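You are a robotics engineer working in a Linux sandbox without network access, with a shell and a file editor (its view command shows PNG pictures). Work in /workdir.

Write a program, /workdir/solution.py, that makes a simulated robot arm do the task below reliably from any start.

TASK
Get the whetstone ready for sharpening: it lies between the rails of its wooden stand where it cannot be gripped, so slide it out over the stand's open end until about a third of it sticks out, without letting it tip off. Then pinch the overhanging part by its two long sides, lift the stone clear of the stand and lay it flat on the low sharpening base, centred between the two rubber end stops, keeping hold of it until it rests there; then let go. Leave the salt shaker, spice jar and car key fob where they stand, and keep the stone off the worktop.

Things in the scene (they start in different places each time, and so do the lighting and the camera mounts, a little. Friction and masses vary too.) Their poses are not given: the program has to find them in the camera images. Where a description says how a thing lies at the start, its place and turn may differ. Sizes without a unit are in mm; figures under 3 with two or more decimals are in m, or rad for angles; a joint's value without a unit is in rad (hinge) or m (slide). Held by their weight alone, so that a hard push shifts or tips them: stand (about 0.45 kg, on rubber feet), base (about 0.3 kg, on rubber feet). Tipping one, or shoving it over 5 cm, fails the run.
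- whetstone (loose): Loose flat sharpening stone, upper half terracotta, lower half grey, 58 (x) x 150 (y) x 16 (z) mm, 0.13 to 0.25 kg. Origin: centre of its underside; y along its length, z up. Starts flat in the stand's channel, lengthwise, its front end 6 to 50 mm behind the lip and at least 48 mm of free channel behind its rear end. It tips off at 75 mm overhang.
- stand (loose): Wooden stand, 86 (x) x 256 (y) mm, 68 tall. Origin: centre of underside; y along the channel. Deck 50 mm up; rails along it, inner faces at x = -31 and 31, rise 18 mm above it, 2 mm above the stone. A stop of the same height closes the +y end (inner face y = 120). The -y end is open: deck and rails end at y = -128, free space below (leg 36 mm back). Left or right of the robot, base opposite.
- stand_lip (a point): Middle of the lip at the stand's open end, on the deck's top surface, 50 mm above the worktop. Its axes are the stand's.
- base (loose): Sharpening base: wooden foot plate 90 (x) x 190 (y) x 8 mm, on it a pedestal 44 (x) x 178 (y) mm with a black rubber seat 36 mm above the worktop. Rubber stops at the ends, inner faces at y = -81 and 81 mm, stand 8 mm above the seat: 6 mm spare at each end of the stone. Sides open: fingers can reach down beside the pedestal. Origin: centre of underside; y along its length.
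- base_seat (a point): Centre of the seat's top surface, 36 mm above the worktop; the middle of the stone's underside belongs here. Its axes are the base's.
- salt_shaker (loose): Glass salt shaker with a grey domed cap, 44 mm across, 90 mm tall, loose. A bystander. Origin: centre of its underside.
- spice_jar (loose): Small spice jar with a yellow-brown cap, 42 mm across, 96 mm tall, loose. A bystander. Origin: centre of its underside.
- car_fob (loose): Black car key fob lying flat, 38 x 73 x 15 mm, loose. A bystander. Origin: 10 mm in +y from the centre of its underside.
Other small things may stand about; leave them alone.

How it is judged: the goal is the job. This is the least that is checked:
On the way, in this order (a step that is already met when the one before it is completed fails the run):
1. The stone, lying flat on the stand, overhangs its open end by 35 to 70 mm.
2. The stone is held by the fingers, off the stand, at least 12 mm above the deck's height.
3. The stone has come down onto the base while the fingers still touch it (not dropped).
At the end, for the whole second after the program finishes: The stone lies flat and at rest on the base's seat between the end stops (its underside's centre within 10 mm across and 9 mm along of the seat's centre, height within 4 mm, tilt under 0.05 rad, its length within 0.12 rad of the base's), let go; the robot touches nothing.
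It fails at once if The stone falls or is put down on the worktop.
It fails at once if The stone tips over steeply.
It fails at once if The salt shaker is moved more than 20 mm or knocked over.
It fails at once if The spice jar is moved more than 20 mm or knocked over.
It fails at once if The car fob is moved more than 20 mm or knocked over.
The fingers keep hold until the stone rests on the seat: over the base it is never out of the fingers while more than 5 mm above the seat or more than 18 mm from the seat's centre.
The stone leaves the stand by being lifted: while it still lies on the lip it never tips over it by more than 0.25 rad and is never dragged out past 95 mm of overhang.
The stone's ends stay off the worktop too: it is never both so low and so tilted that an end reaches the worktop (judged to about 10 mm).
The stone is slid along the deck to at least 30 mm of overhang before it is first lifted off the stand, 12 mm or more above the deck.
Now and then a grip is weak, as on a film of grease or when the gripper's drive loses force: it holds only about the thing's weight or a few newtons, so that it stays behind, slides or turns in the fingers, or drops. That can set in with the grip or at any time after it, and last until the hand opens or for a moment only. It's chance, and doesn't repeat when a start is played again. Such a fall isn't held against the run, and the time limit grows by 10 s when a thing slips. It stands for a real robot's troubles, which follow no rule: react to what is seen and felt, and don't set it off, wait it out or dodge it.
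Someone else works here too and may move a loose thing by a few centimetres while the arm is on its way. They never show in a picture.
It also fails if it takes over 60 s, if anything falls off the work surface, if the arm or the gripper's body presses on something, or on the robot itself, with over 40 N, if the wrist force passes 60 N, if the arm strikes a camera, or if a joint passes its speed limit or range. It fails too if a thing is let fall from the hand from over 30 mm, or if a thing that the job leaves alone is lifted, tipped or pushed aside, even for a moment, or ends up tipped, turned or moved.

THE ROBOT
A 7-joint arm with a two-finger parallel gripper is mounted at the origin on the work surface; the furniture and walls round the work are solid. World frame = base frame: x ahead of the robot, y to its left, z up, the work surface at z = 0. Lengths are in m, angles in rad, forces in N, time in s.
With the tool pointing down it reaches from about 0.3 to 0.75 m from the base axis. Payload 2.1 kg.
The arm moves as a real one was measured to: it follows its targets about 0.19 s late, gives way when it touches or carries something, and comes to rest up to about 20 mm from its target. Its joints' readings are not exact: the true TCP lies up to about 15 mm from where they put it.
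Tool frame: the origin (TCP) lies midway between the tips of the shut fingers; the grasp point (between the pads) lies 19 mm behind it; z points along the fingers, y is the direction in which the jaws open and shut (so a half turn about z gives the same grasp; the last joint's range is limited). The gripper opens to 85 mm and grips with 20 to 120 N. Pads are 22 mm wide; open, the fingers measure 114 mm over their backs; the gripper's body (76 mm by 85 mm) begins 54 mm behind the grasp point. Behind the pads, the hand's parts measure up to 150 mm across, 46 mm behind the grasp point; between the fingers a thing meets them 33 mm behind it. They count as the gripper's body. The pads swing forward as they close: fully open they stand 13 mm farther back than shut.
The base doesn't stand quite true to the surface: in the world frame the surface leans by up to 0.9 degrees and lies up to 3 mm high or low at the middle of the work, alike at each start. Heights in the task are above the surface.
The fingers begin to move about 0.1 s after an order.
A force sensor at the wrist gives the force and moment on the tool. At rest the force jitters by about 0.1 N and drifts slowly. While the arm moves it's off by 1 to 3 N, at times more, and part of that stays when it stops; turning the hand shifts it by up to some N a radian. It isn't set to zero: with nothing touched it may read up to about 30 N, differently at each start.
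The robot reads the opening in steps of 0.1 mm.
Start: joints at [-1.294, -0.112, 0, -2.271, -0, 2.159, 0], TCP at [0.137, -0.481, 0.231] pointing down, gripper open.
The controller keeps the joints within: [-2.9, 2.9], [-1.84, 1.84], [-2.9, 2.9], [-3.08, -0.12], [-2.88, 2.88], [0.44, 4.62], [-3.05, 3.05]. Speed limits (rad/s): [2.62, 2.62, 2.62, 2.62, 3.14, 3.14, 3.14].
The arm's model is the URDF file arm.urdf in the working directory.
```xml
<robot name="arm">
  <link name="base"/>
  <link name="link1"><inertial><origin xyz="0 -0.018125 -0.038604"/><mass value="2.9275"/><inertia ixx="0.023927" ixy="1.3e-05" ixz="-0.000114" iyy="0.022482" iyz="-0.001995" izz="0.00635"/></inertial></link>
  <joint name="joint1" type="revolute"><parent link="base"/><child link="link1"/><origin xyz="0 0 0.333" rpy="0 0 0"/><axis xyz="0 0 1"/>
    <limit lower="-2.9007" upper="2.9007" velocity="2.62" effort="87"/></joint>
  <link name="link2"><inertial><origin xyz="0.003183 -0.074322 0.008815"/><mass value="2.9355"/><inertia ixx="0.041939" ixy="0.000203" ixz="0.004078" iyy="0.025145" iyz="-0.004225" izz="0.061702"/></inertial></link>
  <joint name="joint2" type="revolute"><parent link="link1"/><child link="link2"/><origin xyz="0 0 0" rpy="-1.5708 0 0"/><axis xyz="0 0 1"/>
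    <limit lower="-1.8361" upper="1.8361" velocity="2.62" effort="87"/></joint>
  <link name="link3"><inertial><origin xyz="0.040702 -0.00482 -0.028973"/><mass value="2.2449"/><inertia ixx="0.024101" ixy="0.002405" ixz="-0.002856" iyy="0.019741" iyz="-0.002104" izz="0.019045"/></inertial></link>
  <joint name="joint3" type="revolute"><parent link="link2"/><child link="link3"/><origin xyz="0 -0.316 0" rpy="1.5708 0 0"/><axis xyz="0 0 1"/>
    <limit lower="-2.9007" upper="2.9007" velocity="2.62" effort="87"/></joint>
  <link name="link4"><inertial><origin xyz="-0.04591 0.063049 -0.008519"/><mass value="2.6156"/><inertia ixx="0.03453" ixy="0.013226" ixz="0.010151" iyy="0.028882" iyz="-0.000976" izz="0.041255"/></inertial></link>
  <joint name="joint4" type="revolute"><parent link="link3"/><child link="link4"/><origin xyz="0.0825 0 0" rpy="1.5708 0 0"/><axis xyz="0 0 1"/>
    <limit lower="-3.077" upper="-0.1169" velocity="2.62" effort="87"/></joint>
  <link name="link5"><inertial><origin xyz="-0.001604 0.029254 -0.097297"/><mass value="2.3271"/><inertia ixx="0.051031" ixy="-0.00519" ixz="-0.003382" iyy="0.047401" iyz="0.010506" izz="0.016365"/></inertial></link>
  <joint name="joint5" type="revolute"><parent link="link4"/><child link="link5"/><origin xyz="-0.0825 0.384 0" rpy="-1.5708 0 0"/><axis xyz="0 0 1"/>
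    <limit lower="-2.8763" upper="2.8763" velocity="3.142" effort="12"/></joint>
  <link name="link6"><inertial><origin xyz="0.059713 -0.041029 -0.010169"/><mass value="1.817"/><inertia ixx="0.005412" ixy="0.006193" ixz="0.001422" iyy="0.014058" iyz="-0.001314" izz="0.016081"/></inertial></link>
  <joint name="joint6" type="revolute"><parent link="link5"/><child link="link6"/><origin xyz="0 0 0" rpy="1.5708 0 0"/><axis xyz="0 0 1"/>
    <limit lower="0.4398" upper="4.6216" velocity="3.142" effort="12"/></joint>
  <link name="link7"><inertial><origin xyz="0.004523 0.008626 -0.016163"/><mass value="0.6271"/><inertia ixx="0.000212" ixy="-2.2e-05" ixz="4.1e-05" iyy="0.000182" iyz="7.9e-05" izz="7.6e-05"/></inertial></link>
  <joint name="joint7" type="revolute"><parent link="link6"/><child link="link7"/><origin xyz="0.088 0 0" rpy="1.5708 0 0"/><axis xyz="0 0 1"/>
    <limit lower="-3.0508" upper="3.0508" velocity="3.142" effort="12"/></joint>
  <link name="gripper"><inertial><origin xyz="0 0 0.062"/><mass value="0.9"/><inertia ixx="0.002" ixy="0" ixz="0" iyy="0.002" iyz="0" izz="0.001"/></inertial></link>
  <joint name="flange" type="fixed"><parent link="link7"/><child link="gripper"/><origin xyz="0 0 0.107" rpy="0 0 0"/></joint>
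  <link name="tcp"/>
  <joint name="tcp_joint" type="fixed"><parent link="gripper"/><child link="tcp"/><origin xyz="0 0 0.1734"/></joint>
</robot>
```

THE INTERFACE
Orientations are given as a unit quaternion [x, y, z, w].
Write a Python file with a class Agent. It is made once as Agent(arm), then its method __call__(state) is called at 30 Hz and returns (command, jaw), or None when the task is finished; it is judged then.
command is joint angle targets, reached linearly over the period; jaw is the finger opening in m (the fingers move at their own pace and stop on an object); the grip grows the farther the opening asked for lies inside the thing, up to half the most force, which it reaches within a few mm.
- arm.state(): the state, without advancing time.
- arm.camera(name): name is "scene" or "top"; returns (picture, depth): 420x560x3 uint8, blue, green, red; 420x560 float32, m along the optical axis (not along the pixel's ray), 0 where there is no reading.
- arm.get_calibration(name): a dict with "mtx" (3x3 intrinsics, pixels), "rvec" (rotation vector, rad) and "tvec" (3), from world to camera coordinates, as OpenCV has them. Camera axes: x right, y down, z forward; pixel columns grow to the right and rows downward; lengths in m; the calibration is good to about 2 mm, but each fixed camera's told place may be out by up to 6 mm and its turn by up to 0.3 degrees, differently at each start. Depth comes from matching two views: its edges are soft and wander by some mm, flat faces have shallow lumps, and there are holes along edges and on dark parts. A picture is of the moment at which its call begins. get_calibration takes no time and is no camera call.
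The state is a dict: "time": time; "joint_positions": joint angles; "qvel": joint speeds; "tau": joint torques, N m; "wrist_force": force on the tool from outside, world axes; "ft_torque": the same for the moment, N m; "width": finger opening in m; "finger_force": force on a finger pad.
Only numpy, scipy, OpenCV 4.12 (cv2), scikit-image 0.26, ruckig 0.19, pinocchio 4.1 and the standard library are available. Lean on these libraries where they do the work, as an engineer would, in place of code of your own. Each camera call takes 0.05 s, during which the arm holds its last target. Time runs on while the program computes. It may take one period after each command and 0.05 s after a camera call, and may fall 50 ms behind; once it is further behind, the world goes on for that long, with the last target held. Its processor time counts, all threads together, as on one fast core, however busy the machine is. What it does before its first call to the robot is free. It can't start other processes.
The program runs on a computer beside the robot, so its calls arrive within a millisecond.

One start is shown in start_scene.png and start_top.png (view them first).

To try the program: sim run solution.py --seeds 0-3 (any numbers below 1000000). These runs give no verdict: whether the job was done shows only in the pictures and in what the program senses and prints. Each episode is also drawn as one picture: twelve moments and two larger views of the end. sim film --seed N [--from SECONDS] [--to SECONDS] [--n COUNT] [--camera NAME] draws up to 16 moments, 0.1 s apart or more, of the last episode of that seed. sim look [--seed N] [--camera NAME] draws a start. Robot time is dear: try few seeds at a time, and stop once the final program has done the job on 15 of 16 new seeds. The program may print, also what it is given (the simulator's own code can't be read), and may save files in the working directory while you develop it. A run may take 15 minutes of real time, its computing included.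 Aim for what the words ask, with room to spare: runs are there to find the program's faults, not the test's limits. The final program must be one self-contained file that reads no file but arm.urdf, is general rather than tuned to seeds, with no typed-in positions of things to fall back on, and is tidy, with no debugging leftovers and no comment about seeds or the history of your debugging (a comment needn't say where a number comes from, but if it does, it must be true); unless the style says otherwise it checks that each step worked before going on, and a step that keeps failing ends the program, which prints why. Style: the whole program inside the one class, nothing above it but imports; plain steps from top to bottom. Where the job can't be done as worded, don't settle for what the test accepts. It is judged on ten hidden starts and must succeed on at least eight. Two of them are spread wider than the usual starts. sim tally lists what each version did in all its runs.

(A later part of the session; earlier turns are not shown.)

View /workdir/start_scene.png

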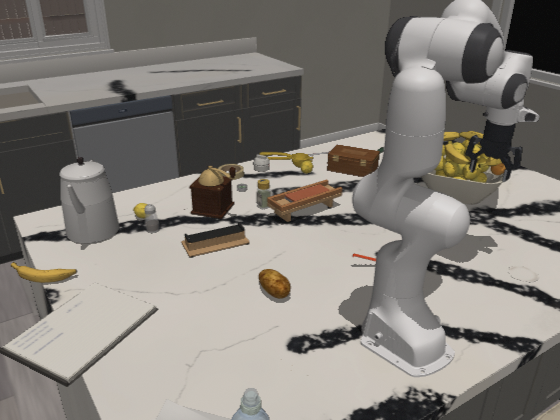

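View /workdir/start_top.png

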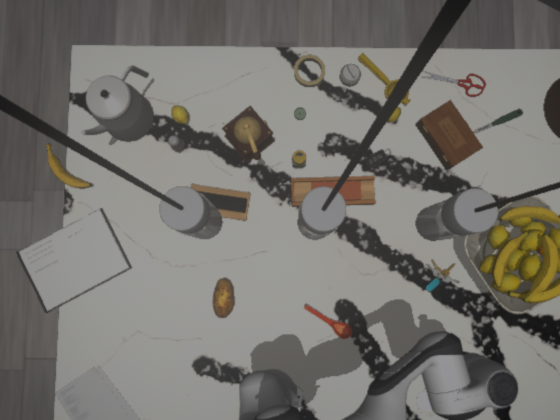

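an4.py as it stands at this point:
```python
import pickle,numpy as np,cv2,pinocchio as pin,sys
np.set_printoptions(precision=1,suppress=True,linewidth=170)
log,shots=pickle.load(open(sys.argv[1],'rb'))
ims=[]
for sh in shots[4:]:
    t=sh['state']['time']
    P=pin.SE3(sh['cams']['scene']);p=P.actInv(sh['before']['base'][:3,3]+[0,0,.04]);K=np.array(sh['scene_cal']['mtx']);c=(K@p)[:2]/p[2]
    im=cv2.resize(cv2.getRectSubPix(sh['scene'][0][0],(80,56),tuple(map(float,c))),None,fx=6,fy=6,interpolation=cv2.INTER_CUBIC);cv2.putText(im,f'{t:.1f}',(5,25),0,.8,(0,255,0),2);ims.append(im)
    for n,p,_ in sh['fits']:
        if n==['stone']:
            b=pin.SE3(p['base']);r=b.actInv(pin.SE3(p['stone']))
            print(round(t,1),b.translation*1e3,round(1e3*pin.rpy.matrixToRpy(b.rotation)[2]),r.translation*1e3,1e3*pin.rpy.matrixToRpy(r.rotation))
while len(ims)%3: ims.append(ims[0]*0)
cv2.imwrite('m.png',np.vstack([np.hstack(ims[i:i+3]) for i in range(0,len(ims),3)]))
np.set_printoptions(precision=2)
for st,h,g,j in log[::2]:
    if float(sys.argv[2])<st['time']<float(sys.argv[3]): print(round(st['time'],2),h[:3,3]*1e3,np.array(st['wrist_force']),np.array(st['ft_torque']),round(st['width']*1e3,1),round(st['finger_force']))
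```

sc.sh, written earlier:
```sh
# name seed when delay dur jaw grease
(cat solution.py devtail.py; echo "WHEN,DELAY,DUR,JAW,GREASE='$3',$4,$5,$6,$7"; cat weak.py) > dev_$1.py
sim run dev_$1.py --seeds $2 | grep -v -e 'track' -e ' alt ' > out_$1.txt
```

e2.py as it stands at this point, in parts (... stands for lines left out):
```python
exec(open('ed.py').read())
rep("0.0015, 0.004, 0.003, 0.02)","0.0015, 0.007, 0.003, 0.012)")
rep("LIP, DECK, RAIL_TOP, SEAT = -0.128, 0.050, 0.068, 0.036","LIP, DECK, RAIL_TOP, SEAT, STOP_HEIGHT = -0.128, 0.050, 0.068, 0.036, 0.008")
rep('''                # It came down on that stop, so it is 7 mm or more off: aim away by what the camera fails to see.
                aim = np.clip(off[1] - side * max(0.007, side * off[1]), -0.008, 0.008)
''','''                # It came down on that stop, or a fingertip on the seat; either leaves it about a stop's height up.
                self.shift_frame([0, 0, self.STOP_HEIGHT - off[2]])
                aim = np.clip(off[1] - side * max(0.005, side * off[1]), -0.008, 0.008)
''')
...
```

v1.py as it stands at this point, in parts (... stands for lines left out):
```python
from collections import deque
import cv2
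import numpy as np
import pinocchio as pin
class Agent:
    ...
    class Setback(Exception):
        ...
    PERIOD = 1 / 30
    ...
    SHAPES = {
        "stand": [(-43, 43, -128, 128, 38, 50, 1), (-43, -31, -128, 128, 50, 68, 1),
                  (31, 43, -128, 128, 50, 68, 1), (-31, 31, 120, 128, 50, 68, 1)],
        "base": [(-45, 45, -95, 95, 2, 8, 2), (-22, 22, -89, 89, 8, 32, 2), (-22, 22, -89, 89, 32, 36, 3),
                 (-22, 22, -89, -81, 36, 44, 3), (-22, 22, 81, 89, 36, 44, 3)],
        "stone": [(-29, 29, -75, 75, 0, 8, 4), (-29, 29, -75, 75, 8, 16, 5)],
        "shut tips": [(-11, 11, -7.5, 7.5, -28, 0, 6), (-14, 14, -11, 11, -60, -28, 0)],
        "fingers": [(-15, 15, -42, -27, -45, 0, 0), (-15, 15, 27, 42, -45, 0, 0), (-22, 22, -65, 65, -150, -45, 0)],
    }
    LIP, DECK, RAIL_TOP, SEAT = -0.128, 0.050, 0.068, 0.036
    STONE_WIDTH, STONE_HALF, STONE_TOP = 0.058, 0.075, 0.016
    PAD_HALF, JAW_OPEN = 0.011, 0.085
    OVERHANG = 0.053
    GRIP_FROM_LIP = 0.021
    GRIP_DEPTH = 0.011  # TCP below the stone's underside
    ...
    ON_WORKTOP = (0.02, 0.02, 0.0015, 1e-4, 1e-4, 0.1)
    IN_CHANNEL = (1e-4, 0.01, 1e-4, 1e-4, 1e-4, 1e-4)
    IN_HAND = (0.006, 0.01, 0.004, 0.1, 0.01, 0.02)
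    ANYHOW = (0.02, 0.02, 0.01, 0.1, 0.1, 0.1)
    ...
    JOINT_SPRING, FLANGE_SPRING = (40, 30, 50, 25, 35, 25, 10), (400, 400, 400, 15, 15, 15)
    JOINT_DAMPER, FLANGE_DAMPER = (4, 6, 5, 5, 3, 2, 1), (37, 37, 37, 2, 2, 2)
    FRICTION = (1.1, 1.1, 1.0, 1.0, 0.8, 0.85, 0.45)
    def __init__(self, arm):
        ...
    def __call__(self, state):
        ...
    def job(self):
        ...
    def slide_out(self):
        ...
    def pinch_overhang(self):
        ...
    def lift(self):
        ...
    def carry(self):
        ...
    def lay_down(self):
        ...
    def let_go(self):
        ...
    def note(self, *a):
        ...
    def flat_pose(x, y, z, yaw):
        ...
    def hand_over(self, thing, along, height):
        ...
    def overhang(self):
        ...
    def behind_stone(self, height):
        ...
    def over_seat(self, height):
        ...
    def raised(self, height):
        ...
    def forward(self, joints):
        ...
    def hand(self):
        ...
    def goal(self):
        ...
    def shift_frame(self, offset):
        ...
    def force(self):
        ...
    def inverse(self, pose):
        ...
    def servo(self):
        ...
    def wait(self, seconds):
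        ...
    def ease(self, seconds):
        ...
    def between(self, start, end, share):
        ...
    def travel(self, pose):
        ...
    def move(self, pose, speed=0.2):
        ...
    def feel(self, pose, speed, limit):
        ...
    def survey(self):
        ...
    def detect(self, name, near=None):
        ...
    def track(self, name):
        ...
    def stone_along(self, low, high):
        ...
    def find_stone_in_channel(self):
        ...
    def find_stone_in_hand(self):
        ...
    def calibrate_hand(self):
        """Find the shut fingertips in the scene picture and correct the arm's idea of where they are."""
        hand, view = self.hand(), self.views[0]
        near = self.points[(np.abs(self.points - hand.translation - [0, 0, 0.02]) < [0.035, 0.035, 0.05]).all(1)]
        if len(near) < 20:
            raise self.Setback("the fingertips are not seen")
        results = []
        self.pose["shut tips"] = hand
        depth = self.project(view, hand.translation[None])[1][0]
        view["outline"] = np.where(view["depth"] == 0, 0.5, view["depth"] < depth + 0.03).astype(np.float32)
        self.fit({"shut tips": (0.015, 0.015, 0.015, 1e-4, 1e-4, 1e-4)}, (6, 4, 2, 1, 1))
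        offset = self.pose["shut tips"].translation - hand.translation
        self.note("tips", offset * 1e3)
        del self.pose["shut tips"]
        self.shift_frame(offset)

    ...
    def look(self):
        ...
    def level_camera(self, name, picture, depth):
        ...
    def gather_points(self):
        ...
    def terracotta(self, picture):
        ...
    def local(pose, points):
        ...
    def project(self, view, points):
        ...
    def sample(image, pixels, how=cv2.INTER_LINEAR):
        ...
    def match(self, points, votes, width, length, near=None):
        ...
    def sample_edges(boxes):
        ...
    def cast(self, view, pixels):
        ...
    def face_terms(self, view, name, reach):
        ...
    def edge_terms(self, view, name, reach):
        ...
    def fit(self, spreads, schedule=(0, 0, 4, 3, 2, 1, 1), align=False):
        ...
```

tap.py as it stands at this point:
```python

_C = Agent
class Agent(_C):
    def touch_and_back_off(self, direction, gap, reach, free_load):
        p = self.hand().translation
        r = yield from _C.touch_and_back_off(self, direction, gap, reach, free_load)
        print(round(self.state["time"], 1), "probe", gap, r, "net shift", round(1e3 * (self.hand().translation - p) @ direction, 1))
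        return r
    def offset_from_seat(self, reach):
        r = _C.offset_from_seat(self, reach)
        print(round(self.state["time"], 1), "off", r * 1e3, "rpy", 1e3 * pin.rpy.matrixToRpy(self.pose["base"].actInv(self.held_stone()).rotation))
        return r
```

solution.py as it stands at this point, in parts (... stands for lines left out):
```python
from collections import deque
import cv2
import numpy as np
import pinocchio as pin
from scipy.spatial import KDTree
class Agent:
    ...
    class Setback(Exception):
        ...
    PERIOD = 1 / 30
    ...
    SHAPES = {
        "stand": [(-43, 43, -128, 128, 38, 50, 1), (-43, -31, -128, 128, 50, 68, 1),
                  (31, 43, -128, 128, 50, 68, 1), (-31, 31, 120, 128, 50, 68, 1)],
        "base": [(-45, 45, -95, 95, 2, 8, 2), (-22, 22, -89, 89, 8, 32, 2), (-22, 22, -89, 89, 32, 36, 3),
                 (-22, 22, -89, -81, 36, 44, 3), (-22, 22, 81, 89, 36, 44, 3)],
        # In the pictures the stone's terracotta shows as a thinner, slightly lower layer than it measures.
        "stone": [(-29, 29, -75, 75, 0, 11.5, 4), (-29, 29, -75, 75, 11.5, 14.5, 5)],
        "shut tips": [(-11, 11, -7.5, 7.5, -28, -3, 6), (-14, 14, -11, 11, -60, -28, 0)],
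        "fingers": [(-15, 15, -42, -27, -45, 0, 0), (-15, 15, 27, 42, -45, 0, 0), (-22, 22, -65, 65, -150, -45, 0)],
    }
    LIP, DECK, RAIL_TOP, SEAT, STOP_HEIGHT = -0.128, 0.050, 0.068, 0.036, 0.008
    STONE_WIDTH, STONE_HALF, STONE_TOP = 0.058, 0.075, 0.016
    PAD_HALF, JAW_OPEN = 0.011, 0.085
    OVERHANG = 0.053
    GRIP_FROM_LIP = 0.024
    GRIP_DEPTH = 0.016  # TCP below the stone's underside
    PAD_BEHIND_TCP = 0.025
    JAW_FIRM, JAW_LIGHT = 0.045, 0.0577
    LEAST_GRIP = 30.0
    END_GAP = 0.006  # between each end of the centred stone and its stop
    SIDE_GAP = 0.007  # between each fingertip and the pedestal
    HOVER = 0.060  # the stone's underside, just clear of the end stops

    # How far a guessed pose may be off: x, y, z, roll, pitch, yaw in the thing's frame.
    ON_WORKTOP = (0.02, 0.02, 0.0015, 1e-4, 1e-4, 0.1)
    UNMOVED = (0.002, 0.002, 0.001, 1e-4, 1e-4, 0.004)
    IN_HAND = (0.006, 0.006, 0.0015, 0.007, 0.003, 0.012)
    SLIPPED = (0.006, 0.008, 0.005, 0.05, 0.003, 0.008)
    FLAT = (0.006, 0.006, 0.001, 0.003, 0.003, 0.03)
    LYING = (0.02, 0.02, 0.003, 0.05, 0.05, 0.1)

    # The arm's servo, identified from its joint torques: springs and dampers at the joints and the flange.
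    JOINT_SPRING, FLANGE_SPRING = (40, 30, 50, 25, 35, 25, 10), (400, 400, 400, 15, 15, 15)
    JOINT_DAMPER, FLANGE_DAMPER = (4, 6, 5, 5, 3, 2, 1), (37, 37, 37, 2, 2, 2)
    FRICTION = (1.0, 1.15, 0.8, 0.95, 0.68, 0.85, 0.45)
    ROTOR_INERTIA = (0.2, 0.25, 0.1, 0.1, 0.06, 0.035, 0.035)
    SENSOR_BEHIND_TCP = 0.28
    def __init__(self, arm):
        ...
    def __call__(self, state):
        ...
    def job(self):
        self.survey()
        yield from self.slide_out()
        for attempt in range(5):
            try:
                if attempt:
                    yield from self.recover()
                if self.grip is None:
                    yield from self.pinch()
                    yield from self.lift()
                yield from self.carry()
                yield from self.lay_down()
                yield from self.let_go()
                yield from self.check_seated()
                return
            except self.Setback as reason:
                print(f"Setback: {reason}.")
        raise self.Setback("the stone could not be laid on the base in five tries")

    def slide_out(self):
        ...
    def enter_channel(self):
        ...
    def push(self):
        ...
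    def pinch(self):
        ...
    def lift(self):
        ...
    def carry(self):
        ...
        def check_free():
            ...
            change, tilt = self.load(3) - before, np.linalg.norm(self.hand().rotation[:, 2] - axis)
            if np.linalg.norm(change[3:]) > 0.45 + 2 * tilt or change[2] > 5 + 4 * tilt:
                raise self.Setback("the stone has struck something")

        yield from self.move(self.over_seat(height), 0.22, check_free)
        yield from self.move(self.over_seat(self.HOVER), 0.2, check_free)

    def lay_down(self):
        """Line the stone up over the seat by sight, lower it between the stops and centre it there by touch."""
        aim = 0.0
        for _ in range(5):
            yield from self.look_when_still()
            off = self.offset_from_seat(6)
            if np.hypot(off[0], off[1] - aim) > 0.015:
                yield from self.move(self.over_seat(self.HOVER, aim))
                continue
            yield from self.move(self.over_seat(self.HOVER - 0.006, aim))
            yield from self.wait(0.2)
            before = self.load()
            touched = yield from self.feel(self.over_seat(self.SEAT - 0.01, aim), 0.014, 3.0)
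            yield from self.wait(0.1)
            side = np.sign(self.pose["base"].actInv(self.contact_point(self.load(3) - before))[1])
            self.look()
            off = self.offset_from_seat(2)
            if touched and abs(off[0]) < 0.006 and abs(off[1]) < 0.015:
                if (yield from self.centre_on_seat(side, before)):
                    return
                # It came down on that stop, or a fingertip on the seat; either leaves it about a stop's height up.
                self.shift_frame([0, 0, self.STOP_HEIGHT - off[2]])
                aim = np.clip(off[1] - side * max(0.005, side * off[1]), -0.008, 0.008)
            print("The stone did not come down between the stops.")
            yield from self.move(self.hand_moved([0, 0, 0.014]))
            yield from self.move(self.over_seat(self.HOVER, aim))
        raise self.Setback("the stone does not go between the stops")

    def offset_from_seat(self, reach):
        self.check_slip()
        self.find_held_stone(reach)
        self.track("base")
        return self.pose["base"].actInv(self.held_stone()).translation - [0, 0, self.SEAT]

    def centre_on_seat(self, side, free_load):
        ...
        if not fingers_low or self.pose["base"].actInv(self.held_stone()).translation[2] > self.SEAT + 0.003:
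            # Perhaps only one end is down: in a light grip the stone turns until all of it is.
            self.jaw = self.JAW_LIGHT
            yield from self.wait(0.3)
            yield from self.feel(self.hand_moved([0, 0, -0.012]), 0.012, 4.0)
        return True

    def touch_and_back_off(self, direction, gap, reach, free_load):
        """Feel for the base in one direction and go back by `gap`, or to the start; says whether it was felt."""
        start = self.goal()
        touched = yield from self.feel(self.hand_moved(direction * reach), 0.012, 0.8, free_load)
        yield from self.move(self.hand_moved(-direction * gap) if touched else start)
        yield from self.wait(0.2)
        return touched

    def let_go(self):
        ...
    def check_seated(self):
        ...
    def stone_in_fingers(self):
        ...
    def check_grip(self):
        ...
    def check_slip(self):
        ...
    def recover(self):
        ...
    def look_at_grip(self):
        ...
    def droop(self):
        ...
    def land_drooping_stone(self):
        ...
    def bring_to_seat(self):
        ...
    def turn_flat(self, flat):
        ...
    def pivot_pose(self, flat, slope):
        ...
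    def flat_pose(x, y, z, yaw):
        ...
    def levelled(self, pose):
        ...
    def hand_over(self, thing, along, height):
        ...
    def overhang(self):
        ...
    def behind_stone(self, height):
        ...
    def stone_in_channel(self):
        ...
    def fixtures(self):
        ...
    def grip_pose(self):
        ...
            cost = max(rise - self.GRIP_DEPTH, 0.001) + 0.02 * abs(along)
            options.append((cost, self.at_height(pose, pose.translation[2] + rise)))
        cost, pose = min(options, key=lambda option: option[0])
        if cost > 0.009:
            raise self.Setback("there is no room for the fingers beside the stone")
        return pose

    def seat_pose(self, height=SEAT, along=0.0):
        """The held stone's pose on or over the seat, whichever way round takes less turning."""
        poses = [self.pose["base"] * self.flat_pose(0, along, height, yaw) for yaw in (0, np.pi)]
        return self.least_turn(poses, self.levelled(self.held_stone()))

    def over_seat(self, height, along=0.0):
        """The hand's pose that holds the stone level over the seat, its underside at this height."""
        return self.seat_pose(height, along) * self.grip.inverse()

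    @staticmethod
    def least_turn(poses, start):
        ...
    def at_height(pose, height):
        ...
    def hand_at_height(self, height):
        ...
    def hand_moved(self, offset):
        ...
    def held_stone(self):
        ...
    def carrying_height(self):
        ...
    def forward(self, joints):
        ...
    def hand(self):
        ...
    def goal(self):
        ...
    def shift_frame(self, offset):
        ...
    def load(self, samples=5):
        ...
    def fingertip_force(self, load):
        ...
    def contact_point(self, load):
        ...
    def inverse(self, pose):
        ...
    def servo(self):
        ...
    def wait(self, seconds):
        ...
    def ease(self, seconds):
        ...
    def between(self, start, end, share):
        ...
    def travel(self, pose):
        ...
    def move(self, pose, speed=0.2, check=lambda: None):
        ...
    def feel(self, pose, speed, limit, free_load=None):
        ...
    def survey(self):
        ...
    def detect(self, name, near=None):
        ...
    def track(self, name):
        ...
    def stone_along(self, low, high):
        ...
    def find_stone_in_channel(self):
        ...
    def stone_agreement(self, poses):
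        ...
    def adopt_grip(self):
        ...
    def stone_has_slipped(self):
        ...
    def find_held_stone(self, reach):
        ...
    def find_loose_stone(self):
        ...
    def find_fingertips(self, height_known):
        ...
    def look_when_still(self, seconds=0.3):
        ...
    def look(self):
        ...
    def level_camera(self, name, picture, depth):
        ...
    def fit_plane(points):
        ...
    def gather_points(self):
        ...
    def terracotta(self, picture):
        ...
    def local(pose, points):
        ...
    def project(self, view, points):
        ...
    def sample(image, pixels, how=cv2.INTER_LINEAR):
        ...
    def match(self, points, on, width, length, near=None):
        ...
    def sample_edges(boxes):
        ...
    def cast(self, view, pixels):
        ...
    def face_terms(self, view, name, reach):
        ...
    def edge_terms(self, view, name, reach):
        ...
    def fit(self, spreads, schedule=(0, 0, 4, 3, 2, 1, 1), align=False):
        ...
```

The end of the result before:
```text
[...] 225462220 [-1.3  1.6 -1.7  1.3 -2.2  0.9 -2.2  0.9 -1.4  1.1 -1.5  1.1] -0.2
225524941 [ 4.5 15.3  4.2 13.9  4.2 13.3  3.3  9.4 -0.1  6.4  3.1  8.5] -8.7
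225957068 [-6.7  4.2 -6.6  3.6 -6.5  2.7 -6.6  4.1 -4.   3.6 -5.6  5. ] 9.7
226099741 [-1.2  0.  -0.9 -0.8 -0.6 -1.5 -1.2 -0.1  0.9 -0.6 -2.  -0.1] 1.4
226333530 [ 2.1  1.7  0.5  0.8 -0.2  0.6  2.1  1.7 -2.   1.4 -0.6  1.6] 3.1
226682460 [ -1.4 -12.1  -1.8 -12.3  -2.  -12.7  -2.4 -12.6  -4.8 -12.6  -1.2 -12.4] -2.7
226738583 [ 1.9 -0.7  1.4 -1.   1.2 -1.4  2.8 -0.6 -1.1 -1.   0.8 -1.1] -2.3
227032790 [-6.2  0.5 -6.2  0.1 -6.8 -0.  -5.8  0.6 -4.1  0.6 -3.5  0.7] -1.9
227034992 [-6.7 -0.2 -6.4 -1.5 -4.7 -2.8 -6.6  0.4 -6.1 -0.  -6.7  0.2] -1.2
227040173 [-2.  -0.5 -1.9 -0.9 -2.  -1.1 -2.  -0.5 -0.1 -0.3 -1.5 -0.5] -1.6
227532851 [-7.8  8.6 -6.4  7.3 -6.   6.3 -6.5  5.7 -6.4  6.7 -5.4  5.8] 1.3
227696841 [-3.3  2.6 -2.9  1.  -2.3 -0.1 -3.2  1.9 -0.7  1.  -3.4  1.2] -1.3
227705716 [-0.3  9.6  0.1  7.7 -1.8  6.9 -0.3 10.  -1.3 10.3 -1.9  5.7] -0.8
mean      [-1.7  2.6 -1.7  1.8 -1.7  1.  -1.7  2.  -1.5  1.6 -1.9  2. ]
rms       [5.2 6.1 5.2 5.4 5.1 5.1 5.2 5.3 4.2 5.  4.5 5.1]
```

```bash
cd /workdir && cat > e4.py <<'EOF'
exec(open('ed.py').read())
rep("IN_HAND = (0.006, 0.006, 0.0015, 0.007, 0.003, 0.012)","IN_HAND = (0.006, 0.006, 0.0006, 0.015, 0.003, 0.015)")
rep("LIP, DECK, RAIL_TOP, SEAT, STOP_HEIGHT = -0.128, 0.050, 0.068, 0.036, 0.008","LIP, DECK, RAIL_TOP, SEAT = -0.128, 0.050, 0.068, 0.036")
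rep('''                yield from self.lay_down()
''','''                yield from self.line_up()
                yield from self.lay_down()
''')
sub("    def lay_down(self):","    def touch_and_back_off",'''    def line_up(self):
        """Bring the stone over the seat by sight."""
        for _ in range(3):
            yield from self.look_when_still()
            if np.hypot(*self.offset_from_seat(6)) < 0.015:
                return
            yield from self.move(self.over_seat(self.HOVER))
        raise self.Setback("the stone cannot be lined up with the seat")

    def offset_from_seat(self, reach):
        """How far the held stone is seen to be from the seat's centre: across and along."""
        self.check_slip()
        self.find_held_stone(reach)
        self.track("base")
        return self.pose["base"].actInv(self.held_stone()).translation[:2]

    def lay_down(self):
        """Lower the stone until it lands, centre it by touch and set it down; if it lands high, try beside that."""
        aim = (0, 0)
        for _ in range(6):
            yield from self.move(self.over_seat(self.HOVER - 0.006, aim))
            yield from self.wait(0.2)
            free_load = self.load()
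            touched = yield from self.feel(self.over_seat(self.SEAT - 0.01, aim), 0.014, 3.0)
            yield from self.wait(0.1)
            contact = self.contact_point(self.load(3) - free_load)
            end, at_fingers = np.sign(self.pose["base"].actInv(contact)[1]), abs(self.hand().actInv(contact)[0]) < 0.075
            self.look()
            across, along = self.offset_from_seat(2)
            if not touched or abs(across) > 0.01 or abs(along) > 0.015:
                print("The stone missed the seat.")
                yield from self.move(self.hand_at_height(self.over_seat(self.HOVER).translation[2]))
                yield from self.move(self.over_seat(self.HOVER))
                yield from self.line_up()
                aim = (0, 0)
            elif (yield from self.centre_on_seat(end, along, at_fingers, free_load)):
                return
            else:
                print("The stone came down on a stop, or a fingertip on the seat.")
                aim = (-0.004 * np.sign(across) if at_fingers else across, along - end * max(0.006, end * along))
        raise self.Setback("the stone does not go between the stops")

    def centre_on_seat(self, end, along, at_fingers, free_load):
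        """Feel for the stop at the end that landed and for the pedestal's side; if they are there, set down."""
        sideways, lengthways, _ = self.pose["base"].rotation.T
        yield from self.move(self.hand_moved([0, 0, 0.0025]))
        yield from self.wait(0.3)
        reach = 0.016 + max(-end * along, 0)
        if not (yield from self.touch_and_back_off(end * lengthways, self.END_GAP, reach, free_load)):
            return False
        fingers_low = self.grip.inverse().translation[2] < 0.003 - self.GRIP_DEPTH
        if fingers_low:
            fingers_low = yield from self.touch_and_back_off(sideways, self.SIDE_GAP, 0.015, free_load)
            if at_fingers and not fingers_low:
                return False
        yield from self.feel(self.hand_moved([0, 0, -0.008]), 0.012, 3.0)
        if not fingers_low or self.pose["base"].actInv(self.held_stone()).translation[2] > self.SEAT + 0.003:
            # Perhaps only one end is down: in a light grip the stone turns until all of it is.
            self.jaw = self.JAW_LIGHT
            yield from self.wait(0.3)
            yield from self.feel(self.hand_moved([0, 0, -0.012]), 0.012, 4.0)
        return True

''')
rep("def seat_pose(self, height=SEAT, along=0.0)","def seat_pose(self, height=SEAT, offset=(0, 0))")
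rep("self.flat_pose(0, along, height, yaw) for yaw in (0, np.pi)","self.flat_pose(*offset, height, yaw) for yaw in (0, np.pi)")
rep("def over_seat(self, height, along=0.0)","def over_seat(self, height, offset=(0, 0))")
rep("self.seat_pose(height, along) *","self.seat_pose(height, offset) *")
save()
EOF
python3 e4.py; awk 'length>120{print FILENAME": "FNR": "length}' solution.py
sed -i 's/"off", r \* 1e3, /"off", r * 1e3, "z", round(1e3 * self.pose["base"].actInv(self.held_stone()).translation[2] - 36, 1), /' tap.py
cat >> tap.py <<'EOF'
    def centre_on_seat(self, end, along, at_fingers, free_load):
        print("end", end, "at fingers", at_fingers, "hand depth", round(1e3 * self.grip.inverse().translation[2], 1))
        return (yield from _C.centre_on_seat(self, end, along, at_fingers, free_load))
EOF
cat > xb.py <<'EOF'

_D = Agent
class Agent(_D):
    def line_up(self):
        yield from _D.line_up(self)
    def find_held_stone(self, reach):
        _D.find_held_stone(self, reach)
        self.shift_frame(self.pose["base"].rotation @ np.array(BIAS))
EOF
rm -f data/away_*; cat solution.py devtail.py tap.py away.py > dev.py; sim run dev.py --seeds 104 | cut -c1-200
(cat solution.py devtail.py away.py xb.py tap.py; echo "BIAS=(-0.006,0,0)") > dev.py; sim run dev.py --seeds 102 | cut -c1-200
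(cat solution.py devtail.py away.py xb.py tap.py; echo "BIAS=(0.01,0,0)") > dev.py; sim run dev.py --seeds 103 | cut -c1-200
```

```text
seed 104: ran (44.27 s, 1.73 s of it while the program computed)
  peaks (forces smoothed over 0.04 s; joint_speed as a share of its limit): {'wrist_N': 6.51, 'joint_speed': 0.57}
  printed:
    The stone overhangs the lip by 51 mm.
    20.6 off [6.7 8.3] z 23.5 rpy [ 9.9 -3.  -8.9]
    22.7 off [-0.7 -6.6] z 7.5 rpy [-9.2 -3.2  5.8]
    end -1.0 at fingers True hand depth -15.1
    25.7 probe 0.006 False net shift -0.0
    The stone came down on a stop, or a fingertip on the seat.
    27.5 off [3.5 1.6] z 8.3 rpy [ 1.4 -1.1 -3.6]
    end -1.0 at fingers True hand depth -15.1
    30.7 probe 0.006 False net shift 0.5
    The stone came down on a stop, or a fingertip on the seat.
    33.2 off [-3.7  5.7] z 0.5 rpy [-9.4 -3.6 -3.8]
    end -1.0 at fingers True hand depth -15.6
    35.5 probe 0.006 True net shift 3.3
    36.9 probe 0.007 True net shift -1.1
    The stone lies on the base, -2.9 mm across and 0.5 mm along from the seat's centre.
    clear view [-1.3 -1.1 37.6] 0.06
    data/r_227902870.pkl
seed 104 drawn, picture: /workdir/pics/film_62_104.png
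1 run
seed 102: ran (48.53 s, 1.96 s of it while the program computed)
  peaks (forces smoothed over 0.04 s; joint_speed as a share of its limit): {'wrist_N': 7.81, 'joint_speed': 0.58}; upsets: ['base was moved 26 mm at 2.1 s']
  printed:
    The stone overhangs the lip by 51 mm.
    20.4 off [-0.6 -2.9] z 22.3 rpy [ 5.4 -3.1  5.4]
    22.0 off [-0.6 -0.7] z 12.5 rpy [ 5.  -2.3  6.5]
    end -1.0 at fingers True hand depth -15.3
    25.0 probe 0.006 False net shift 1.2
    The stone came down on a stop, or a fingertip on the seat.
    26.6 off [3.3 6.7] z 12.4 rpy [ 8.2 -2.2  9.9]
    end -1.0 at fingers True hand depth -15.3
    30.2 probe 0.006 False net shift 1.9
    The stone came down on a stop, or a fingertip on the seat.
    32.4 off [-6.9 13.4] z 6.6 rpy [46.  -4.6  7.5]
    end 1.0 at fingers False hand depth -15.4
    35.5 probe 0.006 False net shift 1.8
    The stone came down on a stop, or a fingertip on the seat.
    38.0 off [-6.3 -1.5] z 2.2 rpy [-13.6  -4.9  13.5]
    end 1.0 at fingers False hand depth -16.1
    40.0 probe 0.006 True net shift 0.8
    40.8 probe 0.007 True net shift -5.6
    The stone lies on the base, 3.0 mm across and -3.5 mm along from the seat's centre.
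    clear view [ 1.2 -2.5 37.8] 0.02
    data/r_227959575.pkl
seed 102 drawn, picture: /workdir/pics/film_63_102.png
1 run
seed 103: ran (50.34 s, 1.88 s of it while the program computed)
  peaks (forces smoothed over 0.04 s; joint_speed as a share of its limit): {'wrist_N': 14.96, 'joint_speed': 0.64}; upsets: ['base was moved 18 mm at 19.2 s']
  printed:
    The stone overhangs the lip by 47 mm.
    21.4 off [ 6.5 10.8] z 25.5 rpy [11.9  0.9 18.7]
    23.1 off [0.6 0.8] z 14.2 rpy [0.8 0.2 7.1]
    end -1.0 at fingers True hand depth -14.8
    26.2 probe 0.006 False net shift 0.2
    The stone came down on a stop, or a fingertip on the seat.
    27.6 off [-5.   6.1] z 14.7 rpy [-5.5  2.1  0.2]
    end -1.0 at fingers True hand depth -15.0
    31.2 probe 0.006 False net shift 0.2
    The stone came down on a stop, or a fingertip on the seat.
    33.1 off [ 5.2 11.3] z 9.6 rpy [  7.   -1.  -12.3]
    end 1.0 at fingers False hand depth -14.8
    36.1 probe 0.006 False net shift -0.2
    The stone came down on a stop, or a fingertip on the seat.
    38.5 off [5.7 1.4] z 2.7 rpy [ 5.7 -1.   8.9]
    end 1.0 at fingers False hand depth -14.6
    40.5 probe 0.006 True net shift -0.4
    42.3 probe 0.007 True net shift 4.0
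    The stone lies on the base, 0.6 mm across and 0.0 mm along from the seat's centre.
    clear view [ 1.   0.7 38.3] 0.005
    data/r_228015468.pkl
seed 103 drawn, picture: /workdir/pics/film_64_103.png
1 run
```

```bash
cd /workdir && cat > e5.py <<'EOF'
exec(open('ed.py').read())
rep("np.hypot(*self.offset_from_seat(6))","np.hypot(*self.offset_from_seat(6)[:2])")
rep('''centre: across and along."""''','''centre: across, along and up."""''')
rep("actInv(self.held_stone()).translation[:2]\n\n    def lay_down","actInv(self.held_stone()).translation - [0, 0, self.SEAT]\n\n    def lay_down")
rep('''        for _ in range(6):
            yield from self.move(self.over_seat(self.HOVER - 0.006''','''        for attempt in range(7):
            yield from self.move(self.over_seat(self.HOVER - 0.006''')
rep('''            across, along = self.offset_from_seat(2)
            if not touched or abs(across) > 0.01 or''','''            across, along, height = self.offset_from_seat(2)
            other_side = -np.sign(across) * 0.005
            if not touched or abs(across) > 0.012 or''')
rep('''            elif (yield from self.centre_on_seat''','''            elif at_fingers and height > 0.011 and attempt < 2:
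                print("A fingertip came down on the seat.")
                aim = (other_side, along)
            elif (yield from self.centre_on_seat''')
rep('''                print("The stone came down on a stop, or a fingertip on the seat.")
                aim = (-0.004 * np.sign(across) if at_fingers else across, along''','''                print("The stone did not come down between the stops.")
                aim = (other_side if at_fingers and attempt else across, along''')
save()
EOF
python3 e5.py; awk 'length>120{print FILENAME": "FNR": "length}' solution.py
sed -i 's/"off", r \* 1e3, "z", .*, 1), "rpy"/"off", r * 1e3, "rpy"/' tap.py
(cat solution.py devtail.py away.py xb.py tap.py; echo "BIAS=(-0.006,0,0)") > dev.py; sim run dev.py --seeds 102 | cut -c1-200
cp devtail.py devtail0.py; cat tap.py >> devtail.py
sh sc.sh A 106 carry .9 .07 .0595 0 & sh sc.sh B 107 carry .9 .5 .0595 0 & sh sc.sh C 108 lay -.3 99 .012 1 & wait; cp devtail0.py devtail.py; cut -c1-200 out_A.txt out_B.txt out_C.txt
```

```text
seed 102: stopped at 70.00 s: out of time (70.0 s, 3.73 s of it while the program computed)
  peaks (forces smoothed over 0.04 s; joint_speed as a share of its limit): {'wrist_N': 7.26, 'joint_speed': 0.58}; upsets: ['base was moved 26 mm at 2.0 s']
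  printed:
    The stone overhangs the lip by 52 mm.
    Setback: the stone is not between the fingers.
    Setback: the grip has lost its force.
    38.2 off [-11.4  -2.   22.8] rpy [ 8.4 -1.1 10.4]
    39.7 off [ 2.8 -3.3 13.8] rpy [-11.6  -1.1  11.2]
    A fingertip came down on the seat.
    41.3 off [-4.4 -3.6 12.6] rpy [-2.6 -1.1  3.5]
    A fingertip came down on the seat.
    43.0 off [ 4.6 -2.6 12.4] rpy [3.  2.  0.1]
    end 1.0 at fingers True hand depth -15.3
    46.2 probe 0.006 False net shift 0.7
    The stone did not come down between the stops.
    47.8 off [ -4.  -10.9  11.7] rpy [-8.1 -1.9  1.3]
    end -1.0 at fingers True hand depth -15.3
    50.8 probe 0.006 False net shift 0.9
    The stone did not come down between the stops.
    52.5 off [ 4.3  3.4 12. ] rpy [ 6.5  0.4 -5.6]
    end 1.0 at fingers True hand depth -15.3
    55.5 probe 0.006 False net shift 0.4
    The stone did not come down between the stops.
    57.3 off [-5.  -5.4  9.4] rpy [-13.5  -0.5  12.3]
    end -1.0 at fingers True hand depth -15.3
    data/r_228119613.pkl
    60.3 probe 0.006 False net shift 0.4
    The stone did not come down between the stops.
    61.9 off [ 3.6  1.7 11.6] rpy [18.6  1.2 -8.7]
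    end 1.0 at fingers True hand depth -15.3
    64.9 probe 0.006 False net shift 0.4
    The stone did not come down between the stops.
    Setback: the stone does not go between the stops.
    68.2 off [-1.4 -0.7 24.1] rpy [ 2.4 -0.1 -5.9]
    69.9 off [ 0.1 -0.2 10.9] rpy [-7.5 -2.   0.1]
    end 1.0 at fingers True hand depth -15.3
seed 102 drawn, picture: /workdir/pics/film_65_102.png
1 run
seed 106: ran (47.46 s, 2.33 s of it while the program computed)
  peaks (forces smoothed over 0.04 s; joint_speed as a share of its limit): {'wrist_N': 7.5, 'joint_speed': 0.64}
  printed:
    The stone overhangs the lip by 45 mm.
    Setback: the grip has lost its force.
    37.9 off [ 3.   0.5 23. ] rpy [ -3.9  -1.6 -13.4]
    40.2 off [ 0.4 -1.   1.6] rpy [ 2.9 -3.5  8.5]
    end 1.0 at fingers True hand depth -15.9
    42.4 probe 0.006 True net shift 2.3
    43.5 probe 0.007 True net shift -1.5
    The stone lies on the base, 0.8 mm across and 0.3 mm along from the seat's centre.
    data/r_228199796.pkl
seed 106 drawn, picture: /workdir/pics/film_68_106.png
1 run
seed 107: ran (31.83 s, 2.67 s of it while the program computed)
  peaks (forces smoothed over 0.04 s; joint_speed as a share of its limit): {'wrist_N': 7.33, 'joint_speed': 0.64}
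  printed:
    The stone overhangs the lip by 50 mm.
    Setback: the grip has lost its force.
    Setback: the stone is not to be seen lying face up.
    Setback: the stone is not to be seen lying face up.
    Setback: the stone is not to be seen lying face up.
    Setback: the stone is not to be seen lying face up.
    Giving up: the stone could not be laid on the base in five tries.
    data/r_228177918.pkl
seed 107 drawn, picture: /workdir/pics/film_67_107.png
1 run
seed 108: ran (38.73 s, 1.86 s of it while the program computed)
  peaks (forces smoothed over 0.04 s; joint_speed as a share of its limit): {'wrist_N': 6.1, 'joint_speed': 0.58}; upsets: ['base was moved 27 mm at 2.0 s']
  printed:
    The stone overhangs the lip by 50 mm.
    Setback: the grip has lost its force.
    28.1 off [ 6.2  1.3 24.3] rpy [ 7.7 -4.1 12.7]
       real force 11.32
       real force 0.08
       real force 0.74
    30.1 off [-3.1 -4.3  3.7] rpy [-77.4  -7.  -60.5]
    end -1.0 at fingers True hand depth -19.0
       real force 0.24
       real force 0.92
       real force 1.28
    31.8 probe 0.006 True net shift -5.7
       real force 1.18
       real force 1.54
       real force 1.21
    33.2 probe 0.007 True net shift 1.0
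       real force 1.35
       real force 1.15
       real force 1.42
       real force 0.99
    The stone lies on the base, -0.1 mm across and 2.4 mm along from the seat's centre.
    data/r_228180480.pkl
seed 108 drawn, picture: /workdir/pics/film_66_108.png
1 run
```

```bash
cd /workdir && python3 an4.py data/r_228119613.pkl 0 0; cp m.png m1.png; sim film --seed 107 --from 18 --to 26 --n 12
```

View /workdir/m1.png

View /workdir/pics/film_67_107.png

```text
29.7 [ 515.4 -170.1   -2.6] 40 [-21.1 167.3  25.7] [ 53.9  -4.7 -54.3]
29.7 [ 515.4 -170.1   -2.6] 40 [-15.3 177.4  29.3] [357.7 -38.7 -99.5]
38.2 [ 515.7 -169.8   -3.4] 38 [ 0.3 -2.3 56.6] [20.   0.2  2.6]
38.2 [ 515.7 -169.8   -3.4] 38 [-4.7  1.2 59.8] [ 8.4 -1.1 10.5]
39.7 [ 516.3 -166.7   -2.4] 38 [ 7.4 -2.2 50.9] [-11.6  -1.1  11.3]
41.3 [ 514.8 -165.7   -1.3] 39 [ 1.4 -2.8 49.2] [-2.6 -1.1  2.8]
43.0 [ 514.5 -164.9   -0.7] 38 [10.4 -3.1 48.5] [3.  2.  0.3]
47.8 [ 514.4 -165.3   -0.7] 38 [  1.7 -10.2  48.1] [-8.1 -1.9  1.4]
52.5 [ 514.1 -164.6   -0.3] 38 [10.5  2.5 47.6] [ 6.5  0.4 -4.9]
57.3 [ 514.3 -165.6   -0.7] 39 [ 0.6 -4.5 45.8] [-13.5  -0.5  11.2]
picture: /workdir/pics/part_2_107.png
```

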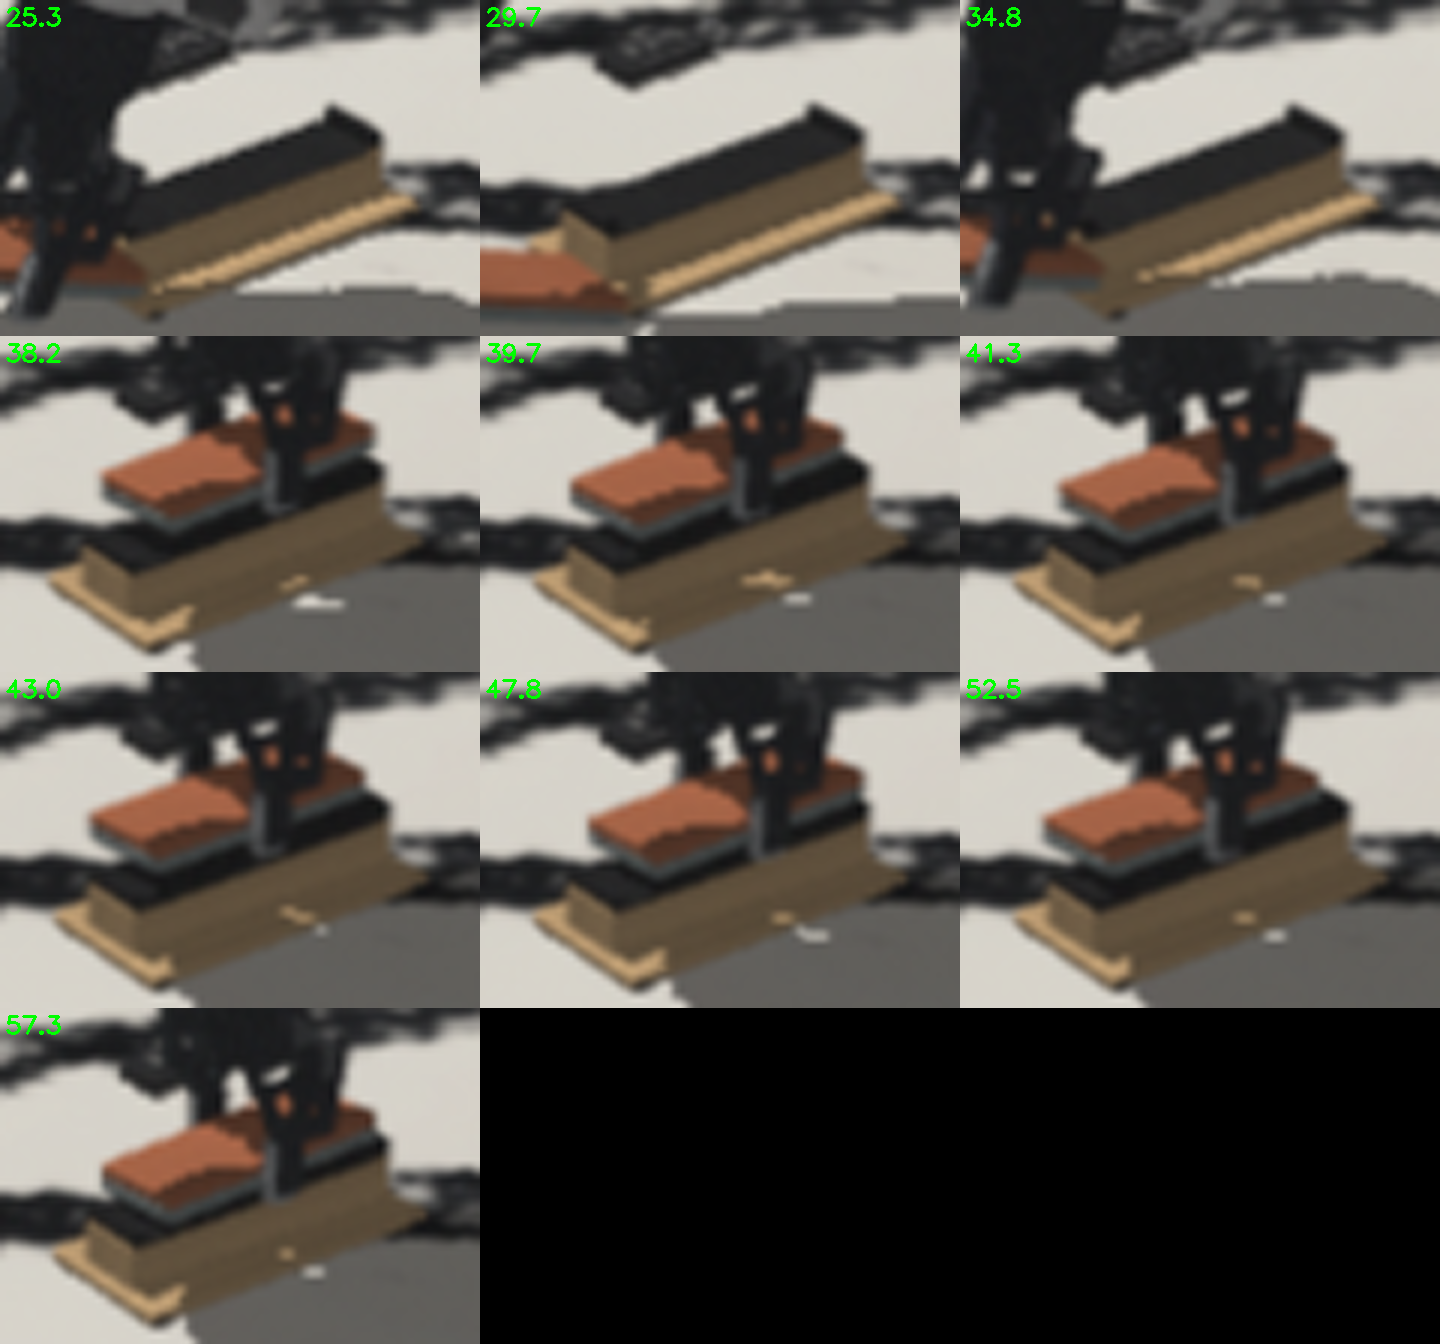

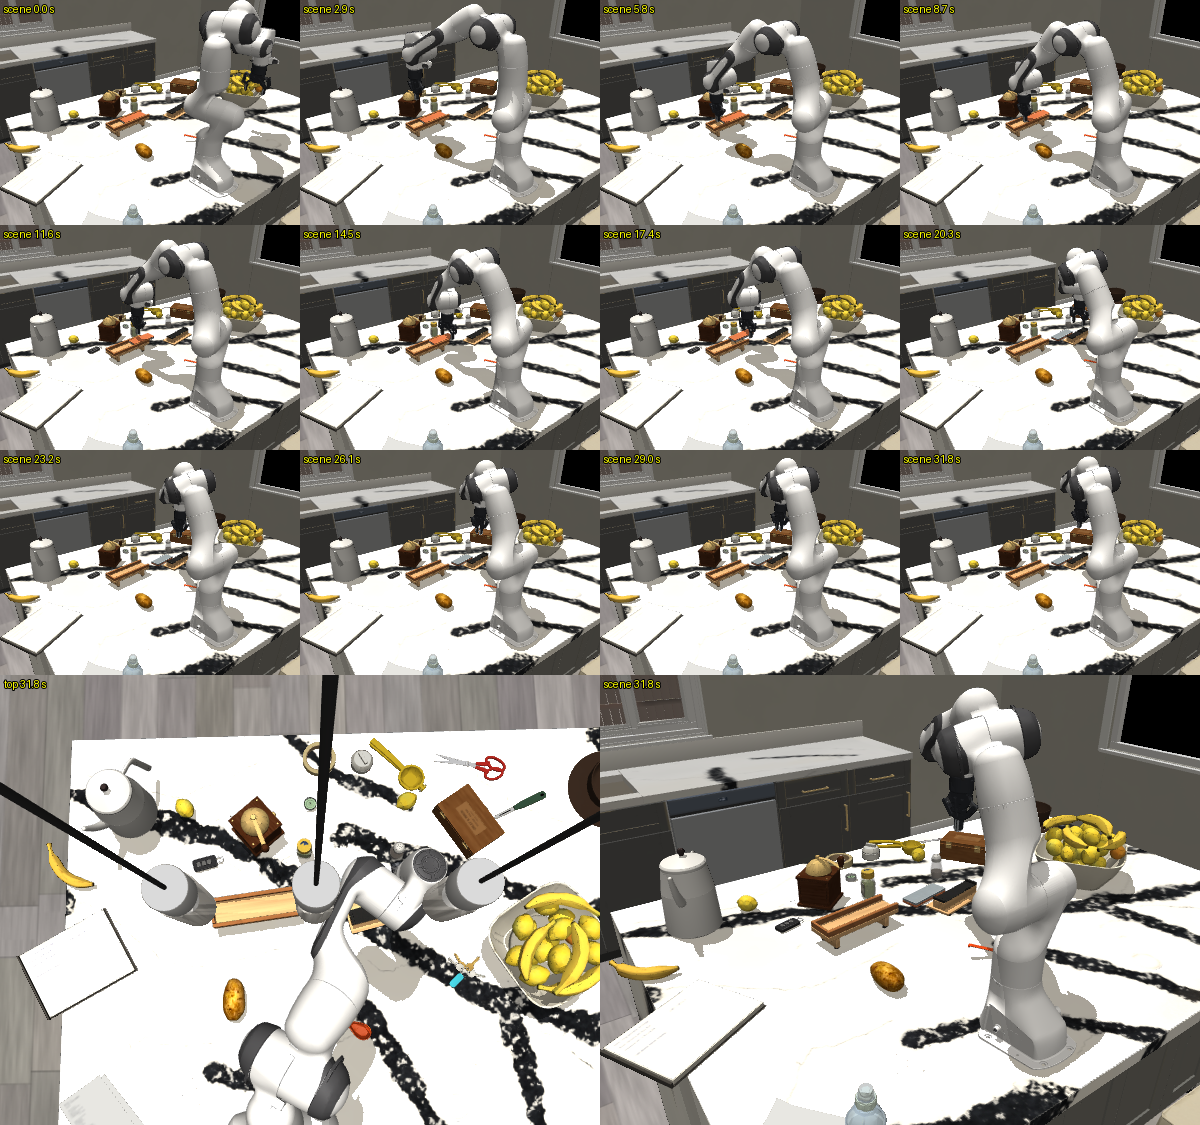

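```bash
cd /workdir && python3 - <<'EOF'
import pickle,numpy as np
log,shots=pickle.load(open('data/r_228119613.pkl','rb'))
print([(round(l[0]['time'],2),round(l[0]['finger_force']),round(l[0]['width']*1e3,1),round(l[1][2,3]*1e3),round(l[0]['ft_torque'][0],2)) for l in log[::2] if 15.5<l[0]['time']<19.5])
print([(round(l[0]['time'],2),round(l[0]['finger_force']),round(l[0]['width']*1e3,1),round(l[1][2,3]*1e3)) for l in log[::4] if 23<l[0]['time']<27])
EOF
cat > e6.py <<'EOF'
exec(open('ed.py').read())
rep('''        aim = (0, 0)
        for attempt in range(7):''','''        aim, camera_side = (0, 0), np.sign(self.pose["base"].actInv(self.cameras["scene"]["pose"].translation)[0])
        for attempt in range(7):''')
rep('''            other_side = -np.sign(across) * 0.005
            if not touched or abs(across) > 0.012 or abs(along) > 0.015:''','''            # Sideways tries swing wider and wider, first towards the camera, which tends to see the stone too near.
            other_side = np.sign(0.002 * camera_side - across) * min(0.005 + 0.0015 * attempt, 0.01)
            if not touched or max(abs(across), abs(along)) > 0.015:''')
rep("attempt < 2:","attempt < 3:")
save()
EOF
python3 e6.py; awk 'length>120{print FILENAME": "FNR": "length}' solution.py;(cat solution.py devtail.py away.py xb.py tap.py; echo "BIAS=(-0.006,0,0)") > dev.py; sim run dev.py --seeds 102 | cut -c1-200
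```

```text
[(15.51, 1, 60.5, 30, np.float64(-0.39)), (15.57, 1, 58.4, 30, np.float64(-0.4)), (15.64, 1, 56.2, 31, np.float64(-0.44)), (15.71, 1, 54.2, 31, np.float64(-0.44)), (15.78, 1, 46.1, 30, np.float64(-0.37)), (15.84, 1, 45.0, 30, np.float64(-0.35)), (15.91, 1, 45.0, 30, np.float64(-0.36)), (15.97, 1, 45.0, 30, np.float64(-0.37)), (16.04, 1, 45.0, 30, np.float64(-0.36)), (16.11, 1, 45.0, 30, np.float64(-0.36)), (16.18, 1, 45.0, 30, np.float64(-0.36)), (16.24, 1, 45.0, 30, np.float64(-0.36)), (16.31, 1, 45.0, 30, np.float64(-0.37)), (16.38, 1, 48.8, 30, np.float64(-0.44)), (16.44, 1, 52.8, 31, np.float64(-0.45)), (16.51, 1, 56.8, 30, np.float64(-0.45)), (16.57, 1, 60.8, 30, np.float64(-0.47)), (16.64, 1, 64.8, 30, np.float64(-0.5)), (16.71, 1, 67.0, 30, np.float64(-0.53)), (16.77, 1, 67.0, 30, np.float64(-0.53)), (16.84, 1, 67.0, 30, np.float64(-0.52)), (16.91, 1, 67.0, 30, np.float64(-0.53)), (16.98, 1, 67.0, 30, np.float64(-0.59)), (17.04, 1, 67.0, 31, np.float64(-0.63)), (17.11, 0, 67.0, 33, np.float64(-0.18)), (17.18, 0, 67.0, 38, np.float64(-0.19)), (17.24, 0, 67.0, 47, np.float64(-0.01)), (17.31, 0, 67.0, 57, np.float64(0.01)), (17.38, 0, 67.0, 69, np.float64(-0.02)), (17.44, 0, 67.0, 82, np.float64(-0.03)), (17.51, 0, 67.0, 94, np.float64(-0.02)), (17.57, 0, 67.0, 105, np.float64(-0.04)), (17.64, 0, 67.0, 114, np.float64(-0.02)), (17.71, 0, 67.0, 121, np.float64(-0.02)), (17.77, 0, 67.0, 125, np.float64(-0.01)), (17.84, 0, 67.0, 128, np.float64(-0.02)), (17.91, 0, 67.0, 129, np.float64(-0.03)), (17.98, 0, 67.0, 129, np.float64(-0.01)), (18.04, 0, 58.8, 129, np.float64(-0.02)), (18.11, 0, 49.0, 132, np.float64(-0.01)), (18.18, 0, 38.9, 136, np.float64(-0.02)), (18.24, 0, 28.8, 143, np.float64(-0.02)), (18.31, 0, 18.7, 150, np.float64(-0.03)), (18.38, 0, 8.8, 157, np.float64(-0.03)), (18.44, 0, 0.5, 163, np.float64(-0.02)), (18.51, 0, 0.0, 167, np.float64(-0.03)), (18.57, 0, 0.0, 169, np.float64(-0.01)), (18.64, 0, 0.0, 170, np.float64(-0.03)), (18.71, 0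, 0.0, 169, np.float64(-0.0)), (18.77, 0, 0.0, 170, np.float64(-0.03)), (18.84, 0, 0.0, 170, np.float64(-0.03)), (18.91, 0, 0.0, 173, np.float64(-0.01))]
[(23.13, 0, 85.0, 9), (23.27, 0, 85.0, 9), (23.4, 0, 85.0, 9), (23.53, 0, 77.3, 9), (23.67, 0, 66.8, 9), (23.8, 0, 62.6, 9), (23.93, 6, 58.4, 9), (24.07, 63, 57.2, 9), (24.2, 63, 57.2, 9), (24.33, 63, 57.2, 9), (24.47, 64, 57.2, 9), (24.6, 64, 57.2, 12), (24.73, 64, 57.2, 20), (24.87, 64, 57.2, 27), (25.0, 48, 57.3, 29), (25.5, 8, 57.8, 31), (25.63, 10, 57.8, 31), (25.77, 10, 57.8, 31), (25.9, 10, 57.8, 30), (26.03, 10, 57.8, 27), (26.17, 12, 57.8, 22), (26.3, 10, 57.8, 17), (26.43, 10, 57.9, 12), (26.57, 10, 57.9, 10), (26.7, 10, 57.9, 10), (26.83, 0, 61.7, 10), (26.97, 0, 69.7, 8)]
seed 102: ran (34.55 s, 1.65 s of it while the program computed)
  peaks (forces smoothed over 0.04 s; joint_speed as a share of its limit): {'wrist_N': 7.51, 'joint_speed': 0.58}; upsets: ['base was moved 26 mm at 2.0 s']
  printed:
    The stone overhangs the lip by 51 mm.
    20.4 off [ 0.  -2.6 21.6] rpy [-1.4 -3.5  2.6]
    21.9 off [ 1.  -4.6 12.8] rpy [-7.6 -3.  -1.4]
    A fingertip came down on the seat.
    24.4 off [-6.6 -1.5  2. ] rpy [ 4.8 -3.3  8.6]
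    end -1.0 at fingers True hand depth -15.0
    26.3 probe 0.006 True net shift -1.3
    27.2 probe 0.007 True net shift -6.3
    The stone lies on the base, 4.7 mm across and 1.2 mm along from the seat's centre.
    clear view [-0.7  1.7 38.6] 0.038
    data/r_228273777.pkl
seed 102 drawn, picture: /workdir/pics/film_69_102.png
1 run
```

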